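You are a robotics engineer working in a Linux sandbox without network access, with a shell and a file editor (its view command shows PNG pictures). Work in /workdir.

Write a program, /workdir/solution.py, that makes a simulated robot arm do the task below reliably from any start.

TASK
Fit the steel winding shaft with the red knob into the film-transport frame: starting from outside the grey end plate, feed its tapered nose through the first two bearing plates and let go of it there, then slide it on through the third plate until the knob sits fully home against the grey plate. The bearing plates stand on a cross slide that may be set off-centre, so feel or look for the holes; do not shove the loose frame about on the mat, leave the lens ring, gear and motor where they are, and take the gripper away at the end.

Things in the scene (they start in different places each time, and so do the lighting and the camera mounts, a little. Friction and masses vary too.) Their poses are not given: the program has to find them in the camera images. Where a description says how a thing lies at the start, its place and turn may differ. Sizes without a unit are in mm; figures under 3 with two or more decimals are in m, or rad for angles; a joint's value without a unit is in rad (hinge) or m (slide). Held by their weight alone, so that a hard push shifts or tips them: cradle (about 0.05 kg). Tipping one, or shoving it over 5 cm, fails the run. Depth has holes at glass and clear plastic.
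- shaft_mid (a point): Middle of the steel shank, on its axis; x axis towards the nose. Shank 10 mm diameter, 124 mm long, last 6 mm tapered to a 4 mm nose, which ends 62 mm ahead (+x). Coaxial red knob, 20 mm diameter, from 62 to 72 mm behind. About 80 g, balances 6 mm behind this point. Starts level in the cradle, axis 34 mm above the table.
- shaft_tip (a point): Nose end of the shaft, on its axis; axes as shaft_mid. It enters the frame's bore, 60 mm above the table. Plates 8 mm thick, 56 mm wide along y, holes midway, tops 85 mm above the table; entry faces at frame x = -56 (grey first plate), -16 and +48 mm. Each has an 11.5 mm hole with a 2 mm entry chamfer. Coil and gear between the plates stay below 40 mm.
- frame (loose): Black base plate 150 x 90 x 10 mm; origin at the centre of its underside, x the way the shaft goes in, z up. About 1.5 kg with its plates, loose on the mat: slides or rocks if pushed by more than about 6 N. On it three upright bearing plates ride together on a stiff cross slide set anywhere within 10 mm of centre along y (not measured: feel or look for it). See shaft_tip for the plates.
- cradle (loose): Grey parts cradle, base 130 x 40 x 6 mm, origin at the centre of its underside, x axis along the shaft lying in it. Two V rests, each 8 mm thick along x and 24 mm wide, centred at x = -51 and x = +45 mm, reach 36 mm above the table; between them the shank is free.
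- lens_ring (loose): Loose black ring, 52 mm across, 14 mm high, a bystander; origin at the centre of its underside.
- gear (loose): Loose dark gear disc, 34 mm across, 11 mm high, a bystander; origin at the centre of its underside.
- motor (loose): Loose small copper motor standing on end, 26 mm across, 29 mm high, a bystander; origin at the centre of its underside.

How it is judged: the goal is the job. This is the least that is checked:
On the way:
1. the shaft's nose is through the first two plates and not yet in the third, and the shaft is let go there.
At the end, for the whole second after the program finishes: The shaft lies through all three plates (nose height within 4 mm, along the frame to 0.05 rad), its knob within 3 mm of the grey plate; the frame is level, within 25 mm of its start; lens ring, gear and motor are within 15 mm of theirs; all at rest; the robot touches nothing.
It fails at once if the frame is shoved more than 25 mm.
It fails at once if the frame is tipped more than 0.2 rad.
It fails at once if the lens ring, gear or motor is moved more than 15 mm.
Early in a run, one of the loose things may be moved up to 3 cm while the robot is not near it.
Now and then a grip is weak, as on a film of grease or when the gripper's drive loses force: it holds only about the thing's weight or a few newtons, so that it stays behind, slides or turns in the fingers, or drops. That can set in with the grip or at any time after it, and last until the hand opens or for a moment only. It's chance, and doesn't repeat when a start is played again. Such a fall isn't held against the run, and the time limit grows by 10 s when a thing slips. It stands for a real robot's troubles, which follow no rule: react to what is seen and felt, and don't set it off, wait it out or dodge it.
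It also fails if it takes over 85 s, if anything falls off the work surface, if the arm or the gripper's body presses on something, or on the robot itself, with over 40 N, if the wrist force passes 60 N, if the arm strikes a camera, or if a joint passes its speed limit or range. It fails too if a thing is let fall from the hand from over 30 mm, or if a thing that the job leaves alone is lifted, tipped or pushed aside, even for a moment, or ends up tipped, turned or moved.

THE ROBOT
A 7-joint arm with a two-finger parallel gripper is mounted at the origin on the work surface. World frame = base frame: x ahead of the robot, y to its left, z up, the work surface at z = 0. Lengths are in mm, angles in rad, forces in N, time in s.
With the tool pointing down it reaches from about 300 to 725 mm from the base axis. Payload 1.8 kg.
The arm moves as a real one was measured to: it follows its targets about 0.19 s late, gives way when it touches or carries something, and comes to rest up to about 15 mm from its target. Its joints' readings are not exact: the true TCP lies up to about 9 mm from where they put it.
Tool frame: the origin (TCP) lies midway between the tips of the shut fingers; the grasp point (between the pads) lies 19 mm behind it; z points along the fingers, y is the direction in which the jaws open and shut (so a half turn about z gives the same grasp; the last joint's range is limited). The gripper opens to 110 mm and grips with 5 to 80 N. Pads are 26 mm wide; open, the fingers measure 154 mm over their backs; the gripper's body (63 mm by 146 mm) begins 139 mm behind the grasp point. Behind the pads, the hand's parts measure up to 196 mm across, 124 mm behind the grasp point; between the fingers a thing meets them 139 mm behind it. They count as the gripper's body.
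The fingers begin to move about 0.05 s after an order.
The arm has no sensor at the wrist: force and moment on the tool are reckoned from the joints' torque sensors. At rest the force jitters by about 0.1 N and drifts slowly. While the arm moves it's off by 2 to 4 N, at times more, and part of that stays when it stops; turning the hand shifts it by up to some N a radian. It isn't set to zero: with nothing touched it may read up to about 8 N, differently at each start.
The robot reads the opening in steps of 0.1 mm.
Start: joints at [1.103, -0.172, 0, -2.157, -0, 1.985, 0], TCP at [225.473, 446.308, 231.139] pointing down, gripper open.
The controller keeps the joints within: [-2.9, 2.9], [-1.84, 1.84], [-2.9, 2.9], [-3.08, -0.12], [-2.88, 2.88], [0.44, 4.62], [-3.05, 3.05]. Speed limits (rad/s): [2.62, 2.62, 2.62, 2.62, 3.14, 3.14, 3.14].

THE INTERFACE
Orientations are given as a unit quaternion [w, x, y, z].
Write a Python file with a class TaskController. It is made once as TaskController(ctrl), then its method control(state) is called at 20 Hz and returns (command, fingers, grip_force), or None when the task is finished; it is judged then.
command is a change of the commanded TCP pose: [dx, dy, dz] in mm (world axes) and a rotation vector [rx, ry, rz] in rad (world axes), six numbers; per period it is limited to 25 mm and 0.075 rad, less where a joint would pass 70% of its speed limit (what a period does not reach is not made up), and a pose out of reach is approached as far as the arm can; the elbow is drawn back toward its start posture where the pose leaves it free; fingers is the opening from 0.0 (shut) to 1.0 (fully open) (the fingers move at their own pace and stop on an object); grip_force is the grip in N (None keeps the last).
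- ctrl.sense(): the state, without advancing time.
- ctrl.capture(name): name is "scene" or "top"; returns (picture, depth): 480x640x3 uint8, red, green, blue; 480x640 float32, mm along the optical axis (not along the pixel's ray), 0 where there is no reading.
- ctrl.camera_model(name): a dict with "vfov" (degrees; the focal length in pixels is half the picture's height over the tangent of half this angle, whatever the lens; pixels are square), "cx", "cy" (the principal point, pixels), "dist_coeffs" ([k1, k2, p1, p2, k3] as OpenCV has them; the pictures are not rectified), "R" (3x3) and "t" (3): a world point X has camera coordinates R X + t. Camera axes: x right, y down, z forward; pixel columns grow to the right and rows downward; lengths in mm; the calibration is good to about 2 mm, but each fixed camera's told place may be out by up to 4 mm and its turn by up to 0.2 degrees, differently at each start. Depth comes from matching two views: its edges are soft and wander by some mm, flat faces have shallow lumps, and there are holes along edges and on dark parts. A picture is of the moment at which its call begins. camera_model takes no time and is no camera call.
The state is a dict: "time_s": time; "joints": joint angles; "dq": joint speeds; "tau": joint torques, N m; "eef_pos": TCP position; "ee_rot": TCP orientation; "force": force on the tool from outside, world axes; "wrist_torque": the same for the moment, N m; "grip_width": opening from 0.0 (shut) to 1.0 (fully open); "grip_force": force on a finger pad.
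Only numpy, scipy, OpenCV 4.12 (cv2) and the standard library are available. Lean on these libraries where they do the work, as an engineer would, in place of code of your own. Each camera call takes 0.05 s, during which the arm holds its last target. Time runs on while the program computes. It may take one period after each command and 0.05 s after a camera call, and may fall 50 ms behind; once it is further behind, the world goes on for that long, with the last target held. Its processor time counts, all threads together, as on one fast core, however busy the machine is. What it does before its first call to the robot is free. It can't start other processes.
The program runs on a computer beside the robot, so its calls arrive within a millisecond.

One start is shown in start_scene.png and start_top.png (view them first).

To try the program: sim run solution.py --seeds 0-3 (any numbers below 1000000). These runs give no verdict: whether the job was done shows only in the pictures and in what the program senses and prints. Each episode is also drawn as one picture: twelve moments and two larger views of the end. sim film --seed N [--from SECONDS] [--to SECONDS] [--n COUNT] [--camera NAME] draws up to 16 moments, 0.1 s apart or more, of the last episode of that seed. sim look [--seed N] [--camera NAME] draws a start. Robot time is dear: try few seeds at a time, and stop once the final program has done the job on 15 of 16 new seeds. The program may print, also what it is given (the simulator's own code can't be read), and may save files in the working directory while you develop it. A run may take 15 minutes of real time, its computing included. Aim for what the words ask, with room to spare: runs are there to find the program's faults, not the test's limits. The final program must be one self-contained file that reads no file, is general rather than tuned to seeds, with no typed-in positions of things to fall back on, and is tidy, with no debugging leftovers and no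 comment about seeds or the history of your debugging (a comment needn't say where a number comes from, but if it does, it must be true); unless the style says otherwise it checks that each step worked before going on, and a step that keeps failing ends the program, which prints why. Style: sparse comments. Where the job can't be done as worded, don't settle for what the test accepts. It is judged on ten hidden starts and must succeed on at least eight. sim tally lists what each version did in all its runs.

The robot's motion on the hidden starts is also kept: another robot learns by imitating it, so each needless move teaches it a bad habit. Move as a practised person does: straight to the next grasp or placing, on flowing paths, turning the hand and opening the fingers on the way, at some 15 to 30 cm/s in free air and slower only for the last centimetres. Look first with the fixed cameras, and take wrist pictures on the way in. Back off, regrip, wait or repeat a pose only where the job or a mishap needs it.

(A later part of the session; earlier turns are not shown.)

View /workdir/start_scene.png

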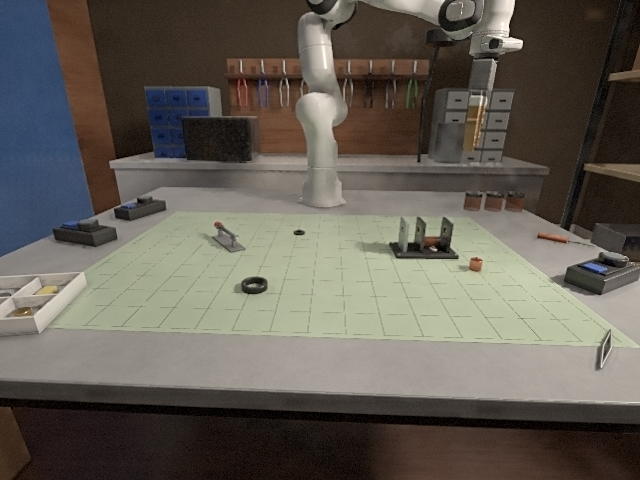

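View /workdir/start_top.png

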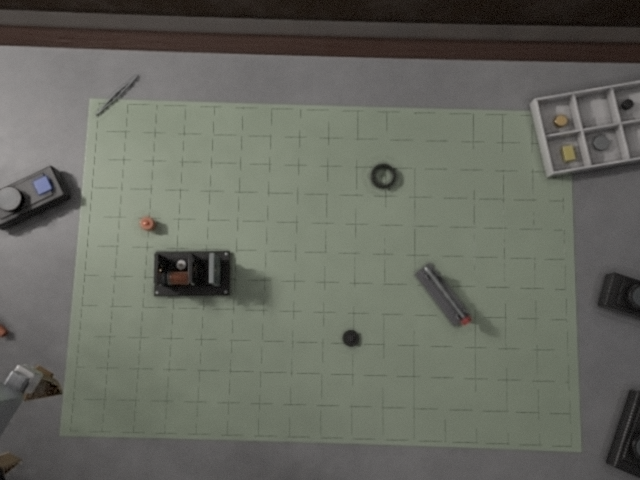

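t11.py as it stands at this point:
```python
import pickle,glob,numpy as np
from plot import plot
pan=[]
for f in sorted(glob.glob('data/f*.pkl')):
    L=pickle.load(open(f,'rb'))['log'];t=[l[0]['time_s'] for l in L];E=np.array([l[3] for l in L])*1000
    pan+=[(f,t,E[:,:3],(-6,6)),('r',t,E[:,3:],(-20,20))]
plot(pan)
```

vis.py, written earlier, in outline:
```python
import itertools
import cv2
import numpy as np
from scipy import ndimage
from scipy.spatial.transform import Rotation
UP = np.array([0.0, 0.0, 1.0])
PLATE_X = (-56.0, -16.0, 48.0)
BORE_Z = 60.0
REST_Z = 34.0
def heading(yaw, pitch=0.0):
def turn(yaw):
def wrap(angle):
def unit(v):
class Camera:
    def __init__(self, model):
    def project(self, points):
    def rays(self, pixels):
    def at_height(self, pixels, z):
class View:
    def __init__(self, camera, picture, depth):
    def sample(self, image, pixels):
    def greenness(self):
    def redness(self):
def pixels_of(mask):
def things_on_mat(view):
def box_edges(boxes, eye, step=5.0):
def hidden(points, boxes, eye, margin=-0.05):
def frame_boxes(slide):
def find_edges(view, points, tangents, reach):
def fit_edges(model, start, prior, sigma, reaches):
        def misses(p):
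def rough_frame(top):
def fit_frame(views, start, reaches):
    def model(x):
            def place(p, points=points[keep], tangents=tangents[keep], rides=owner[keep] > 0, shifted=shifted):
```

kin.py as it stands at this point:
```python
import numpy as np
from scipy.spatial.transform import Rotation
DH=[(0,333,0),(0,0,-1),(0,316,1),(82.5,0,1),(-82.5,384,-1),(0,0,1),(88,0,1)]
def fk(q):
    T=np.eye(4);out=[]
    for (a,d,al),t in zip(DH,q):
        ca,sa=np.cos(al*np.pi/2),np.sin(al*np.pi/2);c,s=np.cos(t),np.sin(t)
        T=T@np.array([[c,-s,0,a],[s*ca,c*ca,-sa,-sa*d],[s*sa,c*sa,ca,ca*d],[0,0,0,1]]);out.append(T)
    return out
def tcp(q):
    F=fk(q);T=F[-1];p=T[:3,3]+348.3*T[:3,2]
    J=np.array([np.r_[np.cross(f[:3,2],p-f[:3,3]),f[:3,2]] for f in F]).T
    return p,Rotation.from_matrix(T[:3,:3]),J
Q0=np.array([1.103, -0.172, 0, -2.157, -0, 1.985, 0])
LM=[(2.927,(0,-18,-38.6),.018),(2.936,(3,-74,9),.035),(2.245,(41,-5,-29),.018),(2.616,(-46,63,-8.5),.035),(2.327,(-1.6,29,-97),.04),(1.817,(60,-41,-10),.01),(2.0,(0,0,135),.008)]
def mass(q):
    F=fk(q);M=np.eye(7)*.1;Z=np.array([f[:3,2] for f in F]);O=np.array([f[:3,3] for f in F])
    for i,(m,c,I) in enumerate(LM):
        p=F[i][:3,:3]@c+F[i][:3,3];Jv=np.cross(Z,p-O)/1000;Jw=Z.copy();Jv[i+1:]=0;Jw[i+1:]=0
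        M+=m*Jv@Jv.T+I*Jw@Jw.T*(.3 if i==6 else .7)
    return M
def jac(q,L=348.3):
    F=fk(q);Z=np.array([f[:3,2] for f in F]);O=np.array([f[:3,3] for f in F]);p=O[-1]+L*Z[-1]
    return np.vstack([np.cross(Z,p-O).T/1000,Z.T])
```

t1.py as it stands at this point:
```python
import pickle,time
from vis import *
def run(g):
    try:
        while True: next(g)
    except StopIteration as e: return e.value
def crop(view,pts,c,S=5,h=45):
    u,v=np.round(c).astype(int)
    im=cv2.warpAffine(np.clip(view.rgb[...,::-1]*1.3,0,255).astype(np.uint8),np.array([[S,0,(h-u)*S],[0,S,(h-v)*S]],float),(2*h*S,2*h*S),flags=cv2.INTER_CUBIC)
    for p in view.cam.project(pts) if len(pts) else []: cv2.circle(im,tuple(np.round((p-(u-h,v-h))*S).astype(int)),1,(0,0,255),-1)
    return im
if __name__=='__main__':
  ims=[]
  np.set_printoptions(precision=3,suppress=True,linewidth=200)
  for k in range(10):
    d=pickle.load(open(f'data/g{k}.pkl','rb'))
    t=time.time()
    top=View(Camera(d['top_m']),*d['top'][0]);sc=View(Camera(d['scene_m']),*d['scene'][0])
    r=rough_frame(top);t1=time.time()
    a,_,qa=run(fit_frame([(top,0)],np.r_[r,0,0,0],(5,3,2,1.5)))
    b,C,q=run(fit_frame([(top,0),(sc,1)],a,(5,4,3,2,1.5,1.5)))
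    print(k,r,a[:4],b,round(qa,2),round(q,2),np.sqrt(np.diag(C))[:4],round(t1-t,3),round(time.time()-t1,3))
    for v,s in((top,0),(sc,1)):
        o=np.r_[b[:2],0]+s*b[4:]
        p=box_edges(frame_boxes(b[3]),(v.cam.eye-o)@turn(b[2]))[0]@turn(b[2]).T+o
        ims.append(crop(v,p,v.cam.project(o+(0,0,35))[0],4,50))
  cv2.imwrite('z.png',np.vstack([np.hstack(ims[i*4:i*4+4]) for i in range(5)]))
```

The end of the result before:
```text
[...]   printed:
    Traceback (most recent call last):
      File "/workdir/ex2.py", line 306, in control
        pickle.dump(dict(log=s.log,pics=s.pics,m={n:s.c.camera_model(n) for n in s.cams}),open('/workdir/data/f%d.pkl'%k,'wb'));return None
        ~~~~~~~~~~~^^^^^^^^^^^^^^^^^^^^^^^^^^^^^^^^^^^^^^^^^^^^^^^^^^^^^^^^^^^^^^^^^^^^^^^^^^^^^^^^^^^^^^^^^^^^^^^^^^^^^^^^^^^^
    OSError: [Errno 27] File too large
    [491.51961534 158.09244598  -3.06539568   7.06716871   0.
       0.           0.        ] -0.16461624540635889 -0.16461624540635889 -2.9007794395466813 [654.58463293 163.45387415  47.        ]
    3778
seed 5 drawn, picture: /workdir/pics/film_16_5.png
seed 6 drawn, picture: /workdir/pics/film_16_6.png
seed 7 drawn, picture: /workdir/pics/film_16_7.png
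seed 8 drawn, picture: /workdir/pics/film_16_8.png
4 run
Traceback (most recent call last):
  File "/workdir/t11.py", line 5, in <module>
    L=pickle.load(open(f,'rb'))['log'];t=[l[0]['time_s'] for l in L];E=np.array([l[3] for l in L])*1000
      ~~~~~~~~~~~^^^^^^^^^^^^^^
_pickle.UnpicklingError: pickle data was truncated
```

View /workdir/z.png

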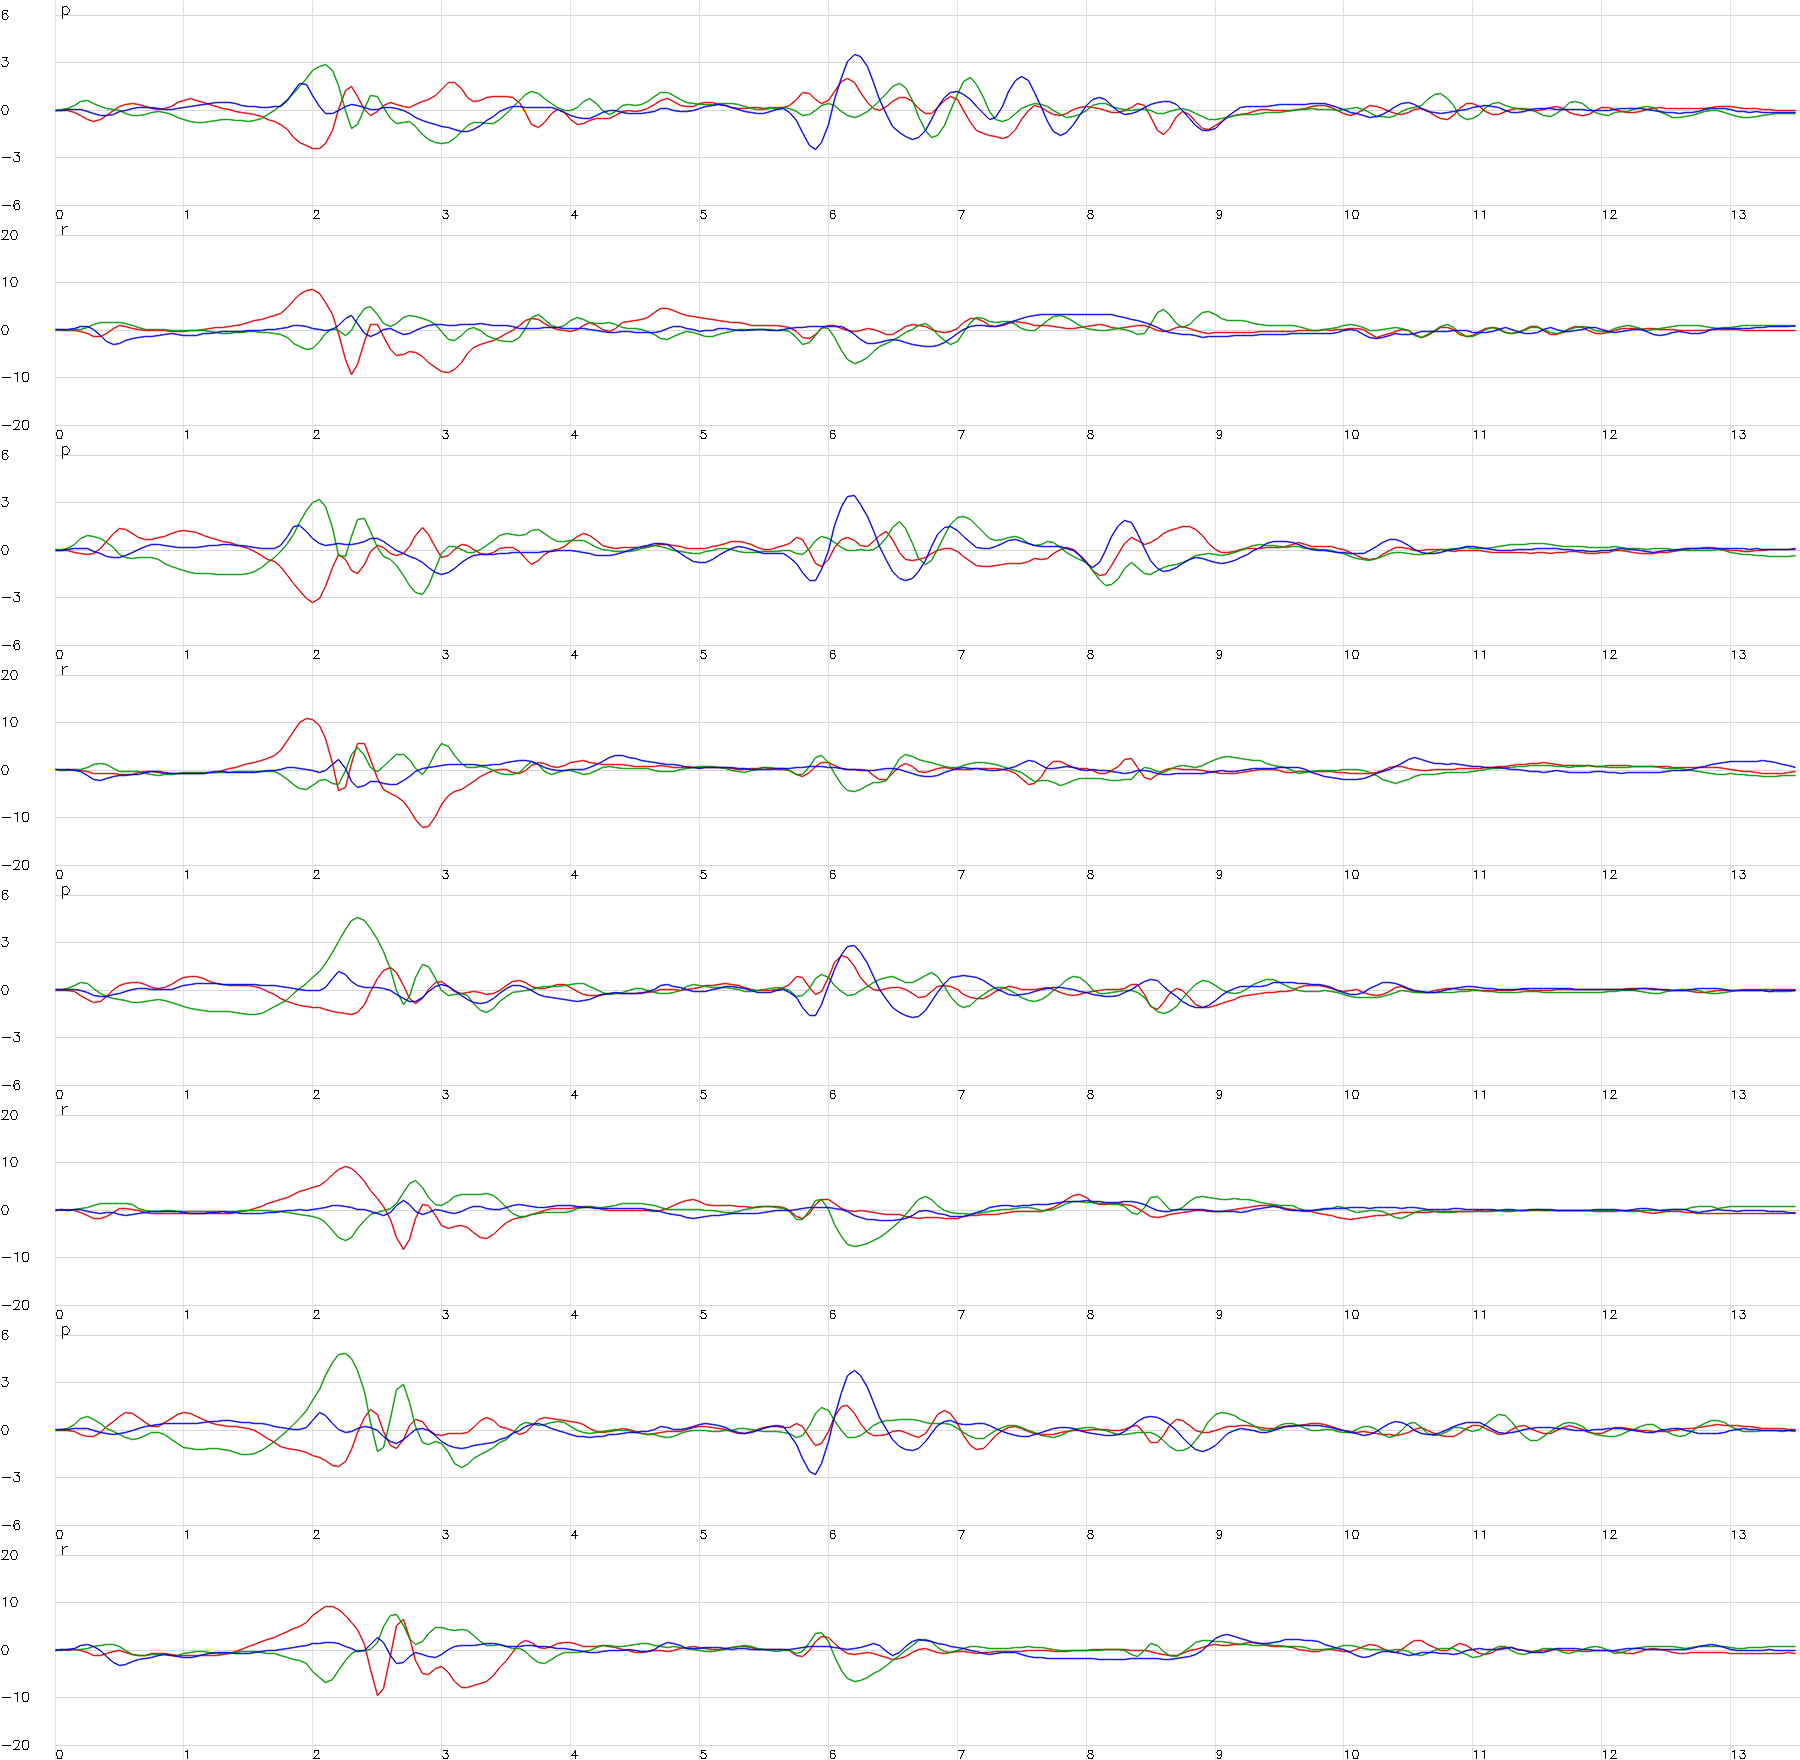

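```bash
cd /workdir; ls -la data/f*; df -h . | tail -1; cat > salv.py <<'E'
import pickle,glob,numpy as np
G={int((-d['top_m']['R'].T@d['top_m']['t'])[0]*10):d for d in (pickle.load(open(f,'rb')) for f in glob.glob('data/g*.pkl'))}
for f in glob.glob('data/f*.pkl'):
    u=pickle._Unpickler(open(f,'rb'))
    try:u.load()
    except Exception as e:pass
    vals=list(u.memo.values())
    log=[v for v in vals if isinstance(v,tuple) and len(v)==5 and isinstance(v[0],dict)]
    pics=[v for v in vals if isinstance(v,tuple) and len(v)==4 and isinstance(v[2],dict)]
    g=G[int(f[6:-4])];print(f,len(log),len(pics),pics[-1][2]['time_s'])
    pickle.dump(dict(log=log,pics=pics,m={n:g[n+'_m'] for n in('top','scene')}),open(f,'wb'))
E
python3 salv.py; python3 t11.py
```

View /workdir/z.png

```text
-rw-r--r-- 1 agent agent 67108864 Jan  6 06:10 data/f3441.pkl
-rw-r--r-- 1 agent agent 67108864 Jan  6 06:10 data/f3557.pkl
-rw-r--r-- 1 agent agent 67108864 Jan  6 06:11 data/f3778.pkl
-rw-r--r-- 1 agent agent 67108864 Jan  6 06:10 data/f3838.pkl
/dev/vda        252G  2.7G   79G   4% /
data/f3778.pkl 413 31 11.6583
data/f3557.pkl 413 31 11.6583
data/f3838.pkl 413 31 11.65
data/f3441.pkl 413 31 11.6583
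```

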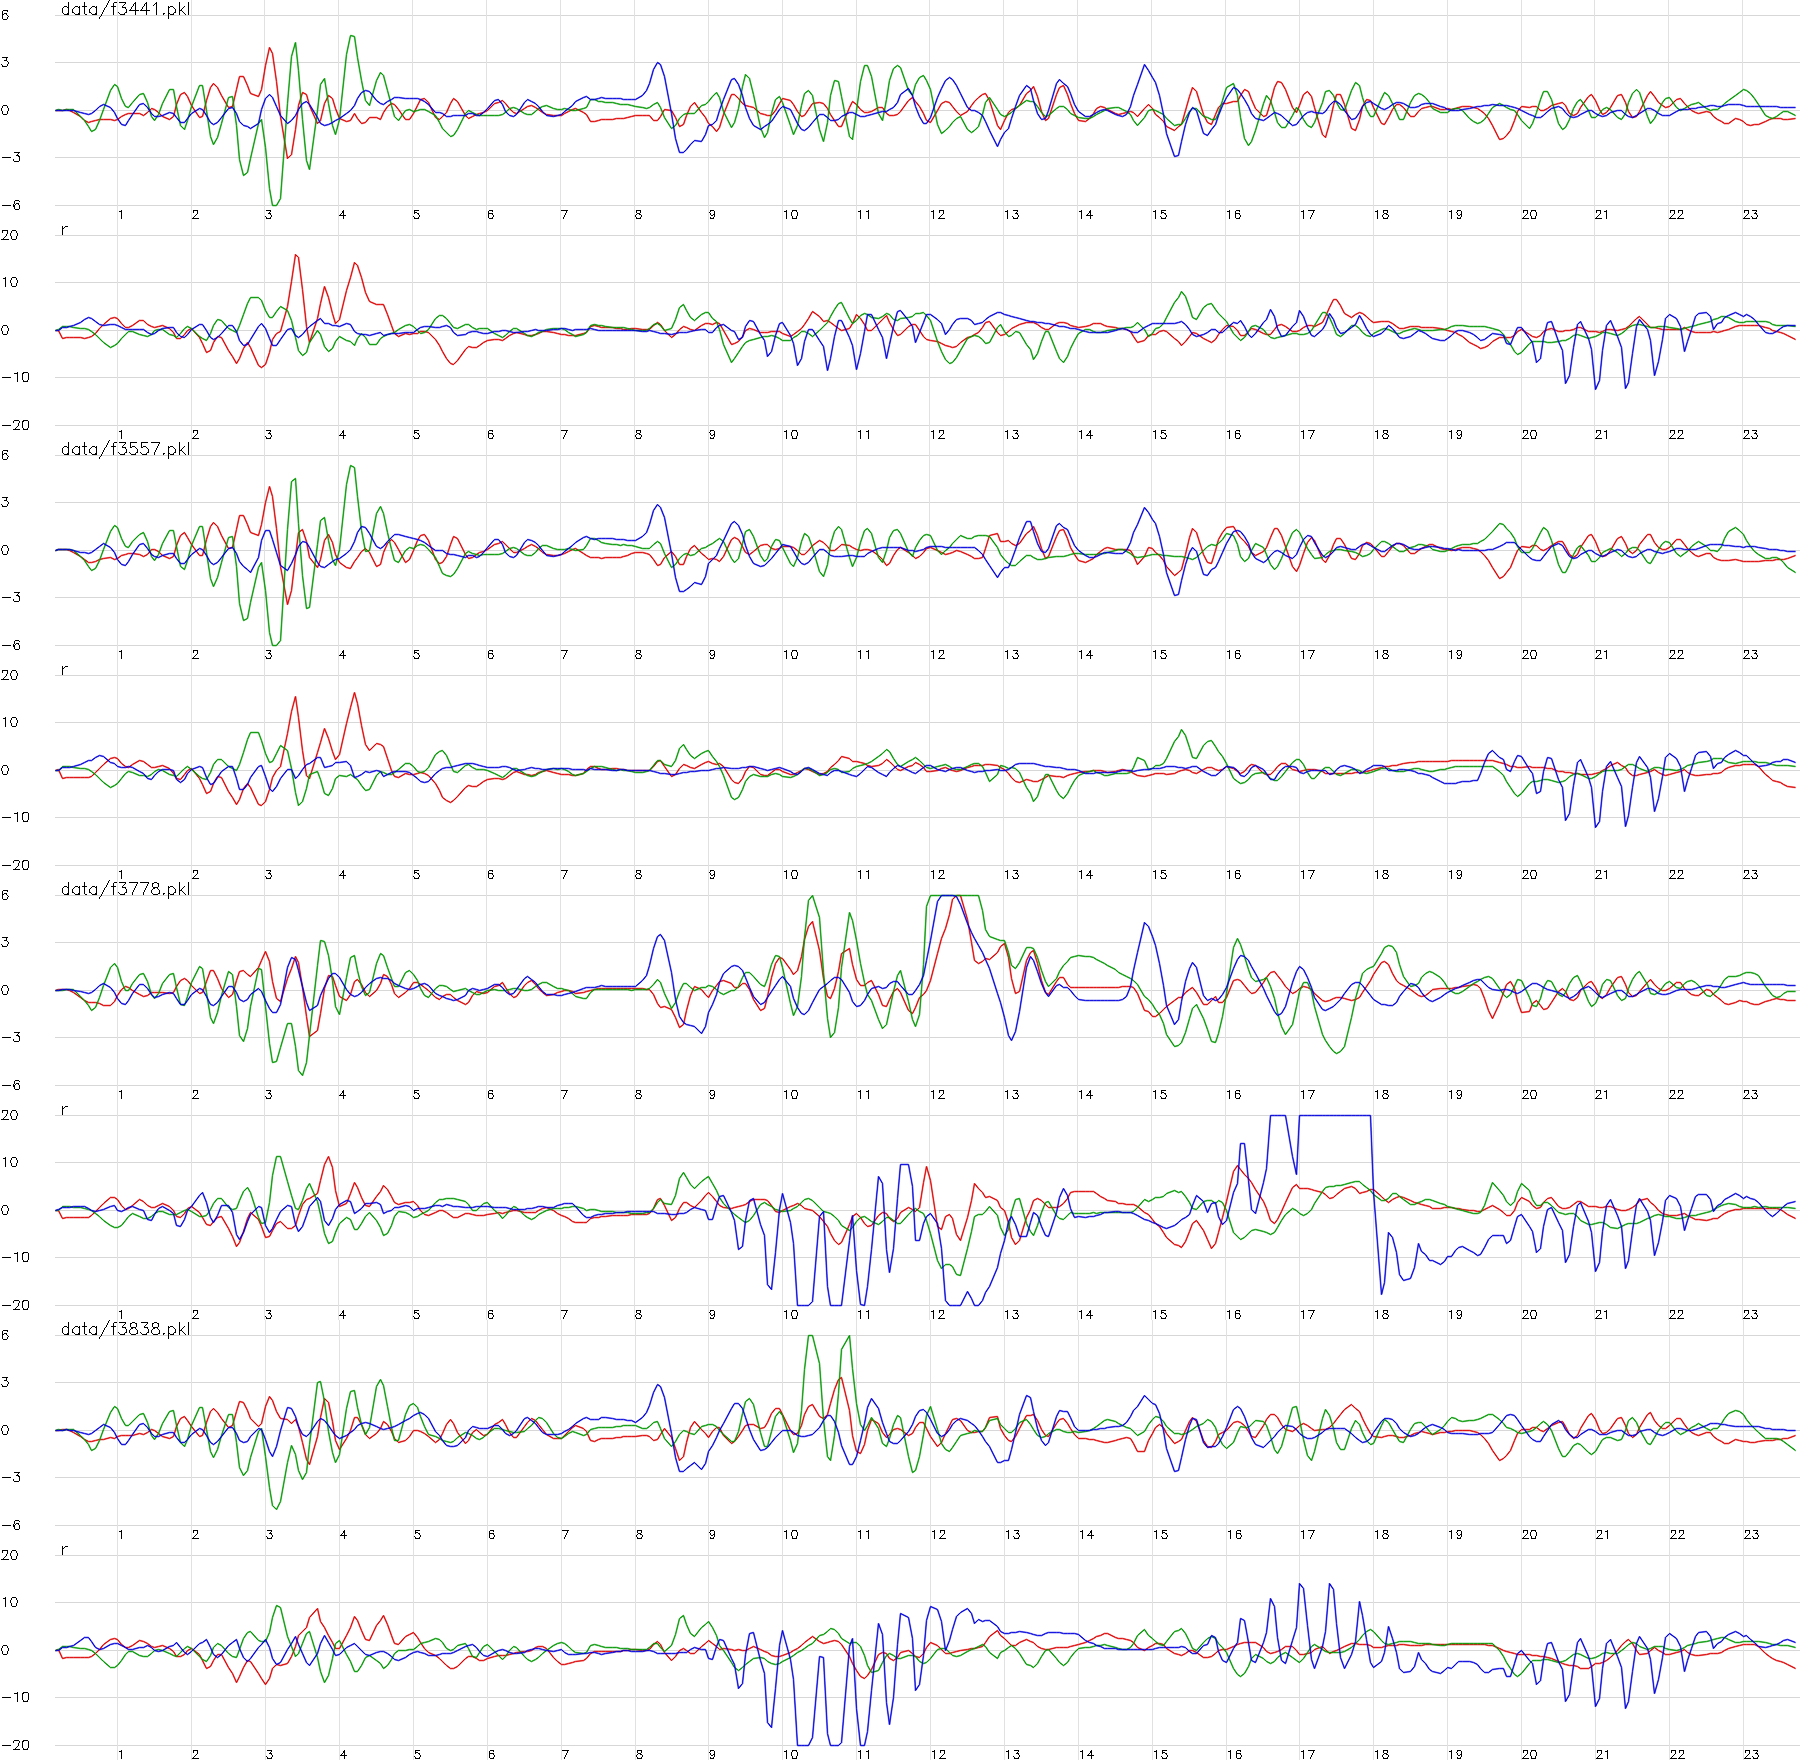

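```bash
cd /workdir; cat > est.py <<'E'
from vis import *
from scipy.spatial import ConvexHull
import kin

def pose(rotation, position):
    T = np.eye(4); T[:3, :3], T[:3, 3] = rotation, position
    return T
def moved(T, points): return points @ T[:3, :3].T + T[:3, 3]
def box(lo, hi): return np.array(list(itertools.product(*zip(lo, hi))), float)
def lathe(*sections, n=20):
    a = np.arange(n) * 2 * np.pi / n
    return np.concatenate([np.c_[np.full(n, x), r * np.cos(a), r * np.sin(a)] for x, r in sections])

def outline(solids, screens, eye, step=4.0, creases=False):
    hulls = [ConvexHull(v) for v in solids]
    ends, first = [], 0
    for hull in hulls:
        planes = hull.equations
        facing = planes[:, :3] @ eye + planes[:, 3] > 0
        border = ~facing[hull.neighbors]
        if creases:
            border |= ((planes[hull.neighbors, :3] * planes[:, None, :3]).sum(2) < 0.5) & (hull.neighbors > np.arange(len(planes))[:, None])
        face, side = np.nonzero(facing[:, None] & border)
        ends.append(first + np.c_[hull.simplices[face, side - 1], hull.simplices[face, side - 2]])
        first += len(hull.points)
    ends, corners = np.concatenate(ends), np.concatenate(solids)
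    span = corners[ends[:, 1]] - corners[ends[:, 0]]
    counts = np.round(np.linalg.norm(np.cross(span, unit(corners[ends[:, 0]] - eye)), axis=1) / step + 0.2).astype(int)
    share = np.concatenate([(np.arange(n) + 0.5) / n for n in counts])[:, None]
    ends = np.repeat(ends, counts, 0)
    points = corners[ends[:, 0]] * (1 - share) + corners[ends[:, 1]] * share
    ray = unit(eye - points)
    clear = np.ones(len(points), bool)
    for planes, margin in [(h.equations, -0.05) for h in hulls] + [(ConvexHull(v).equations, 3.0) for v in screens]:
        rate = ray @ planes[:, :3].T + 1e-12
        t = (margin - points @ planes[:, :3].T - planes[:, 3]) / rate
        enter, leave = np.where(rate < 0, t, -np.inf).max(1), np.where(rate > 0, t, np.inf).min(1)
        clear &= leave < (np.maximum(enter, 0) if creases or margin > 0 else enter)
    return ends[clear], share[clear]

def measure(view, cam, model, x, active, sig, screens=(), creases=False, reach=8, step=4.0):
    """linearised edge profiles"""
    def seen(x):
        c = np.concatenate(model(x)); return c + x[cam][:3] + np.cross(x[cam][3:], c - view.cam.eye)
    ends, share = outline(model(x), screens, view.cam.eye, step, creases)
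    def at(c): return c[ends[:, 0]] * (1 - share) + c[ends[:, 1]] * share
    c0 = seen(x); P = at(c0)
    if len(P) < 8: return None
    px = view.cam.project(P); uv = view.cam.project(c0)
    along = unit(uv[ends[:, 1]] - uv[ends[:, 0]]); normal = along[:, ::-1] * (1, -1)
    J = np.zeros((len(P), len(x)))
    for i in active:
        d = np.zeros(len(x)); d[i] = sig[i] * .01
        J[:, i] = (at(view.cam.project(seen(x + d)) - uv) * normal).sum(1) / d[i]
    u, v = np.round(px).astype(int).T
    ok = (u > 4) & (u < 635) & (v > 4) & (v < 475)
    de = view.depth[v.clip(0, 479), u.clip(0, 639)]
    ok &= (de == 0) | (de > (P - view.cam.eye) @ view.cam.R[2] - 90)
    if ok.sum() < 8: return None
    px, along, normal, J = px[ok], along[ok], normal[ok], J[ok]
    offs = np.arange(-reach, reach + .01, .25)
    grid = px[:, None] + offs[None, :, None] * normal[:, None]
    prof = sum(view.sample(view.rgb, grid + k * along[:, None]) for k in (-.7, 0, .7)) / 3
    sl = ndimage.gaussian_filter1d(prof, 1.5, axis=1, order=1, mode='nearest') * 4
    return dict(px=px, normal=normal, J=J, offs=offs, slope=np.sqrt((sl ** 2).mean(2)), pol=np.sign(sl.sum(2)), x=x.copy(), ends=ends[ok])

def shift_search(m, R):
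    g = np.arange(-R, R + .01, .5); S = np.array(list(itertools.product(g, g))); S = S[np.hypot(*S.T) <= R]
    idx = np.clip(np.round((S @ m['normal'].T - m['offs'][0]) * 4).astype(int), 0, len(m['offs']) - 1)
    sc = np.tanh(m['slope'] / 25)[np.arange(len(m['px'])), idx].mean(1)
    return m['normal'] @ S[sc.argmax()]

def pick(m, pred, w):
    s = m['slope']; l, c, r = s[:, :-2], s[:, 1:-1], s[:, 2:]; o = m['offs'][1:-1]
    sc = np.sqrt(c) * (c >= l) * (c > r) * np.exp(-.5 * ((o - pred[:, None]) / w) ** 2)
    b = np.arange(len(s)), sc.argmax(1)
    sh = o[b[1]] + .125 * (l[b] - r[b]) / np.minimum(l[b] - 2 * c[b] + r[b], -1e-6)
    return np.where(sc[b] > 0, sh, 9), np.clip((c[b] - 2) / 12, 0, 1), m['pol'][:, 1:-1][b]
E
cat > bundle.py <<'E'
from est import *
import pickle,glob,sys,os
from t1 import run,crop
np.set_printoptions(precision=2,suppress=True,linewidth=220)
names='bx by bz0 bz1 fx tipy tipz y40 y80 y120 iny capx capy capz capr captilt wy0 wy1 wx wz0 wz1 lag_s lag_t bxo cr'.split()
S0=np.array([31.5,73,-158,-230,13,1.5,0,20,34,39,0,89,-82,0,32,.3,12,43,14.5,-119,-145,0,0,0,0.]);SS=np.array([1,1,1,3,1,1.5,2,3,3,3,1,4,4,1,3,.3,3,3,2,3,3,.02,.02,1,5.])
NS=len(S0);NE=26
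ES=np.r_[np.ones(7)*.005,[2.5]*3,[.002]*3,[2.5]*3,[.002]*3,10,10,.1,6,10,10,.1]
def hand(s,w):
    bx,by,bz0,bz1,fx,ty,tz,y40,y80,y120,iny=s[:11];out=[box((-bx+s[23],-by,bz1),(bx+s[23],by,bz0))]
    prof=np.array([(iny,tz),(ty+iny,tz),(y40,-40),(y80,-80),(y120,-120),(iny,-120)])+(w/2,0)
    for sg in(1,-1):
        out.append(np.array([(a,sg*y,z) for y,z in prof for a in(-fx,fx)]))
        out.append(box((-s[18],w/2+s[16],s[20]),(s[18],w/2+s[17],s[19]))*(1,sg,1))
    return out
def cap(s):
    R=Rotation.from_euler('z',np.pi/2+s[15]).as_matrix()
    return [lathe((0,s[14]),(.3,s[14]),n=32)@R.T+(s[11],-s[12],s[13])]
def models(n,st):
    def q(x,l): return st['joints']+x[NS:NS+7]-x[l]*st['dq']
    if n=='scene':
        return lambda x:[moved(T,v) for T in [kin.fk(q(x,21))[-1]@pose(np.eye(3),(0,0,348.3))] for v in hand(x,st['grip_width']*110)]
    return lambda x:[moved(kin.fk(q(x,22))[5],v) for v in cap(x)]
def frame(x):
    f=x[NS+19:NS+23];return [moved(pose(turn(f[2]),(f[0],f[1],0)),box(*b)) for b in frame_boxes(f[3])]
SH=[lathe((-72,10),(-62,10)),lathe((-62,5),(56,5),(62,2))]
def cradle(x):
    f=x[NS+23:];T=pose(turn(f[2]),(f[0],f[1],0));return [moved(T,v+(0,0,34)) for v in SH]+[moved(T,box((-65,-20,0),(65,20,6))+(x[24],0,0))]
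CAM={'top':slice(NS+7,NS+13),'scene':slice(NS+13,NS+19)}
sig=np.r_[SS,ES]
def load(f):
    d=pickle.load(open(f,'rb'));C={n:Camera(m) for n,m in d['m'].items()};obs=[]
    for i,(tag,n,st,p) in enumerate(d['pics']):
        v=View(C[n],*p);cam=list(range(len(sig))[CAM[n]])
        if i==0:
            fr=run(fit_frame([(v,0)],np.r_[rough_frame(v),0,0,0],(5,3,2,1.5)))[0][:4];k,ys,_=rough_shaft(v);e0=np.r_[np.zeros(19),fr,(k+67*heading(ys))[:2],ys]
        if i<2:
            obs.append(dict(v=v,n=n,model=frame,act=cam+list(range(NS+19,NS+23)),cr=n=='top',k='frame',st=st))
            obs.append(dict(v=v,n=n,model=cradle,act=cam+[24]+list(range(NS+23,NS+26)),cr=False,k='cradle',st=st))
        act=cam+list(range(NS,NS+7))+(list(range(11))+[16,17,18,19,20,21,23] if n=='scene' else [11,12,13,14,15,22])
        obs.append(dict(v=v,n=n,model=models(n,st),act=act,cr=False,k='hand',st=st))
    return obs,e0
def info(o,x,w,search):
    m=measure(o['v'],CAM[o['n']],o['model'],x,o['act'],sig,creases=o['cr'],reach=12 if search else 4)
    o['m']=m
    if m is None:return None
    pred=shift_search(m,search) if search else np.zeros(len(m['px']))
    for it in range(3):
        y,s,pol=pick(m,pred,w);W=s/(1+((y-pred)/(w*.6))**2)**2/.6**2
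        N=np.c_[m['normal'],pol];A=np.linalg.inv((N.T*W)@N+np.eye(3)/1);nu=A@(N.T*W)@y;pred=m['normal']@nu[:2]
    o['nu']=nu;o['q']=np.mean(s*(abs(y-pred)<.6));o['y']=y;o['W']=W
    A=np.linalg.inv((N.T*W)@N+np.diag(1/np.array([.15,.15,.3])**2));J=m['J'];JW=J.T*W;B=JW@N
    return JW@J-B@A@B.T,JW@y-B@A@(N.T*W)@y
if __name__=='__main__':
    files=sorted(glob.glob('data/[ef]*.pkl'));E=[load(f) for f in files]
    X0=np.r_[S0,np.concatenate([e[1] for e in E])];SG=np.r_[SS,np.tile(ES,len(E))];X=X0.copy()
    for w,search in((2,9),(1.5,5),(1.2,2),(1,0),(.8,0),(.8,0),(.8,0)):
        H=np.diag(1/SG**2);g=(X0-X)/SG**2
        for k,(obs,_) in enumerate(E):
            ix=np.r_[:NS,NS+k*NE:NS+(k+1)*NE]
            for o in obs:
                r=info(o,X[ix],w,search)
                if r is not None: H[np.ix_(ix,ix)]+=r[0];g[ix]+=r[1]
        X=X+np.linalg.solve(H,g);print(X[:NS])
    sd=np.sqrt(np.diag(np.linalg.inv(H)))
    print({n:(round(float(a),3),round(float(b),3)) for n,a,b in zip(names,X,sd)})
    ims=[]
    for k,(obs,_) in enumerate(E):
        ix=np.r_[:NS,NS+k*NE:NS+(k+1)*NE];e=X[ix][NS:];print(files[k],'dq',e[:7]*1000,'top',e[7:10],e[10:13]*1e3,'sc',e[13:16],e[16:19]*1e3,e[19:])
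        for n in('top','scene'):
            nu=np.array([np.r_[o['nu'],o['q']] for o in obs if o['m'] is not None and o['n']==n and o['k']=='hand']);print('   ',n,len(nu),'rms',np.sqrt((nu**2).mean(0)),'max',abs(nu).max(0),[ (o['k'],o['nu'],round(o['q'],2)) for o in obs if o['n']==n and o['k']!='hand'])
        good=[o for o in obs if o['m'] is not None]
        for o in [o for o in good if o['n']=='top' and o['k']=='hand'][1:2]+[o for o in good if o['n']=='scene' and o['k']=='hand'][::3][:2]+[[o for o in good if o['n']=='scene'][-1]]+[o for o in good if o['k']=='cradle']:
            m=o['m'];S=2.2 if o['k']=='hand' else 4.4;h=int(165/S);c=np.round((m['px'].max(0)+m['px'].min(0))/2)
            im=cv2.warpAffine(np.clip(o['v'].rgb[...,::-1]*1.3,0,255).astype(np.uint8),np.array([[S,0,(h-c[0])*S],[0,S,(h-c[1])*S]]),(330,330),flags=cv2.INTER_CUBIC)
            for p,W in zip(m['px'],o['W']): im[tuple(np.clip(np.round((p-c+h)*S).astype(int),0,329)[::-1])]=(255,255,0) if W>1 else (0,0,255)
            ims.append(im)
    cv2.imwrite('z.png',np.vstack([np.hstack(ims[i*6:i*6+6]) for i in range(len(ims)//6)]));np.save('X.npy',X)
E
OMP_NUM_THREADS=1 python3 bundle.py
```

View /workdir/z.png

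```text
[  31.     72.38 -158.39 -230.29   13.14    0.41    1.2    20.04   34.4    39.47    0.39   85.5   -88.51    3.99   31.81    0.16   12.21   42.58   14.04 -119.56 -144.18    0.      0.     -0.44    0.17]
[  29.97   71.98 -158.59 -230.1    13.11    0.4     0.77   20.27   34.67   39.46    0.53   86.72  -84.26    3.7    32.1    -0.     12.26   42.41   13.7  -119.99 -143.65    0.      0.     -0.78   -0.  ]
[  29.08   71.89 -158.64 -229.93   13.04    0.5     0.49   20.5    34.86   39.47    0.58   88.98  -78.86    3.05   32.59   -0.08   12.21   42.43   13.45 -120.3  -143.34    0.      0.     -0.96   -0.17]
[  28.47   71.93 -158.66 -229.95   12.85    0.77    0.39   20.89   35.17   39.65    0.56   89.21  -76.56    2.4    32.88   -0.12   12.19   42.53   13.28 -120.36 -143.19    0.      0.     -1.13   -0.1 ]
[  28.05   71.97 -158.68 -229.99   12.71    0.93    0.32   21.2    35.35   39.79    0.54   88.81  -75.71    1.99   33.1    -0.14   12.14   42.61   13.14 -120.41 -143.15    0.      0.     -1.23   -0.32]
[  27.58   72.01 -158.73 -230.07   12.6     1.03    0.26   21.45   35.47   39.88    0.52   88.02  -76.11    1.7    33.39   -0.17   12.11   42.68   13.04 -120.49 -143.16    0.      0.     -1.35   -0.73]
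[  27.09   72.03 -158.76 -230.15   12.52    1.13    0.18   21.63   35.55   39.94    0.49   87.63  -76.26    1.24   33.74   -0.19   12.09   42.71   12.99 -120.53 -143.17    0.      0.     -1.57   -1.21]
{'bx': (27.089, 0.113), 'by': (72.028, 0.061), 'bz0': (-158.755, 0.113), 'bz1': (-230.147, 0.116), 'fx': (12.523, 0.061), 'tipy': (1.129, 0.154), 'tipz': (0.18, 0.16), 'y40': (21.629, 0.107), 'y80': (35.546, 0.095), 'y120': (39.941, 0.113), 'iny': (0.492, 0.046), 'capx': (87.628, 0.404), 'capy': (-76.258, 0.807), 'capz': (1.242, 0.261), 'capr': (33.744, 0.066), 'captilt': (-0.188, 0.003), 'wy0': (12.092, 0.082), 'wy1': (42.712, 0.081), 'wx': (12.993, 0.107), 'wz0': (-120.529, 0.154), 'wz1': (-143.167, 0.118), 'lag_s': (0.002, 0.0), 'lag_t': (0.001, 0.0), 'bxo': (-1.571, 0.112), 'cr': (-1.212, 0.448)}
data/e0.pkl dq [ 0.6   1.81 -1.54 -5.85 20.08 -2.87  0.15] top [ 3.18  0.55 -2.66] [ 1.02 -0.69 -0.04] sc [-1.7  -1.15  3.15] [3.13 2.8  0.67] [ 560.12   51.26    1.11    5.93  514.71 -345.17    0.72]
    top 9 rms [0.11 0.16 0.18 0.84] max [0.19 0.29 0.44 1.  ] [('frame', array([ 0.04,  0.02, -0.07]), np.float32(0.78)), ('cradle', array([ 0.04, -0.01,  0.04]), np.float32(0.8))]
    scene 10 rms [0.09 0.13 0.08 0.65] max [0.2  0.22 0.12 0.79] [('frame', array([ 0.04,  0.01, -0.22]), np.float32(0.81)), ('cradle', array([ 0.09,  0.04, -0.12]), np.float32(0.82))]
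data/e1.pkl dq [ 0.42  1.12  0.48 -7.43 17.89 -2.18 -5.91] top [-0.5   1.64 -4.76] [ 3.65  1.68 -0.27] sc [-0.34 -1.15 -4.51] [2.2  2.03 0.66] [ 606.81  193.62   -1.69   -2.66  496.84 -333.36    0.66]
    top 9 rms [0.25 0.08 0.14 0.84] max [0.37 0.16 0.37 0.98] [('frame', array([-0.09,  0.01, -0.02]), np.float32(0.64)), ('cradle', array([ 0.06, -0.05, -0.06]), np.float32(0.82))]
    scene 10 rms [0.11 0.13 0.07 0.66] max [0.2  0.18 0.16 0.8 ] [('frame', array([-0.12,  0.06, -0.26]), np.float32(0.79)), ('cradle', array([ 0.19,  0.24, -0.12]), np.float32(0.88))]
data/f3441.pkl dq [ 7.67 -0.77 -3.62 -5.71 14.39 -7.43 -3.33] top [-1.87 -4.21 -4.14] [ 1.52  0.66 -2.75] sc [ 0.4  2.2 -0.4] [1.84 1.72 3.32] [ 478.93  206.98   -0.32   -3.94  538.29 -354.19    0.49]
    top 8 rms [0.28 0.28 0.19 0.79] max [0.45 0.49 0.34 1.  ] [('frame', array([-0.02, -0.03, -0.06]), np.float32(0.67)), ('cradle', array([-0.38,  0.21,  0.11]), np.float32(0.32))]
    scene 21 rms [0.18 0.18 0.06 0.64] max [0.32 0.32 0.13 0.79] [('frame', array([-0.05, -0.06, -0.31]), np.float32(0.58)), ('cradle', array([-0.22,  0.08,  0.03]), np.float32(0.48))]
data/f3557.pkl dq [-0.07  1.18 -0.65 -9.31 17.06 -3.44 -8.11] top [ 1.83 -1.32 -3.19] [ 2.28  2.83 -1.6 ] sc [ 2.05 -0.04  2.04] [0.6  0.75 1.89] [ 556.58   79.18    0.26   -8.74  539.98 -388.55    0.13]
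    top 8 rms [0.25 0.23 0.26 0.83] max [0.37 0.44 0.53 1.  ] [('frame', array([ 0.15,  0.01, -0.07]), np.float32(0.73)), ('cradle', array([-0.65,  0.33,  0.05]), np.float32(0.44))]
    scene 21 rms [0.15 0.16 0.08 0.64] max [0.5  0.3  0.18 0.76] [('frame', array([ 0.24,  0.01, -0.28]), np.float32(0.71)), ('cradle', array([-0.56,  0.  , -0.11]), np.float32(0.74))]
data/f3778.pkl dq [ 1.58  1.92 -1.9  -7.48 17.79 -1.87 -1.22] top [ 0.09 -2.05 -0.04] [ 1.17 -0.94 -1.08] sc [ 2.24  1.93 -1.04] [-2.56 -0.63  0.45] [ 490.41  158.69   -3.06    6.7   405.17 -302.36   -0.19]
    top 8 rms [0.37 0.21 0.16 0.74] max [0.94 0.47 0.26 0.86] [('frame', array([ 0.07,  0.07, -0.09]), np.float32(0.72)), ('cradle', array([0.05, 0.15, 0.  ]), np.float32(0.39))]
    scene 21 rms [0.12 0.1  0.07 0.65] max [0.29 0.19 0.15 0.74] [('frame', array([ 0.17,  0.4 , -0.36]), np.float32(0.53)), ('cradle', array([-0.32, -0.03, -0.03]), np.float32(0.39))]
data/f3838.pkl dq [ 2.77 -0.51  0.33 -5.35 15.93 -1.77  0.  ] top [-0.26 -0.73 -3.54] [-1.54  1.22 -1.07] sc [-1.43 -0.08 -0.23] [ 0.32 -0.6   1.86] [ 532.93  115.51   -1.76    9.73  459.8  -267.78    1.06]
    top 8 rms [0.08 0.25 0.27 0.62] max [0.11 0.53 0.46 0.77] [('frame', array([-0.03, -0.04, -0.05]), np.float32(0.68)), ('cradle', array([ 0.39, -0.11,  0.  ]), np.float32(0.37))]
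    scene 21 rms [0.1  0.17 0.09 0.59] max [0.25 0.31 0.16 0.67] [('frame', array([-0.05, -0.09, -0.24]), np.float32(0.83)), ('cradle', array([-0.1 ,  0.37, -0.06]), np.float32(0.37))]
```

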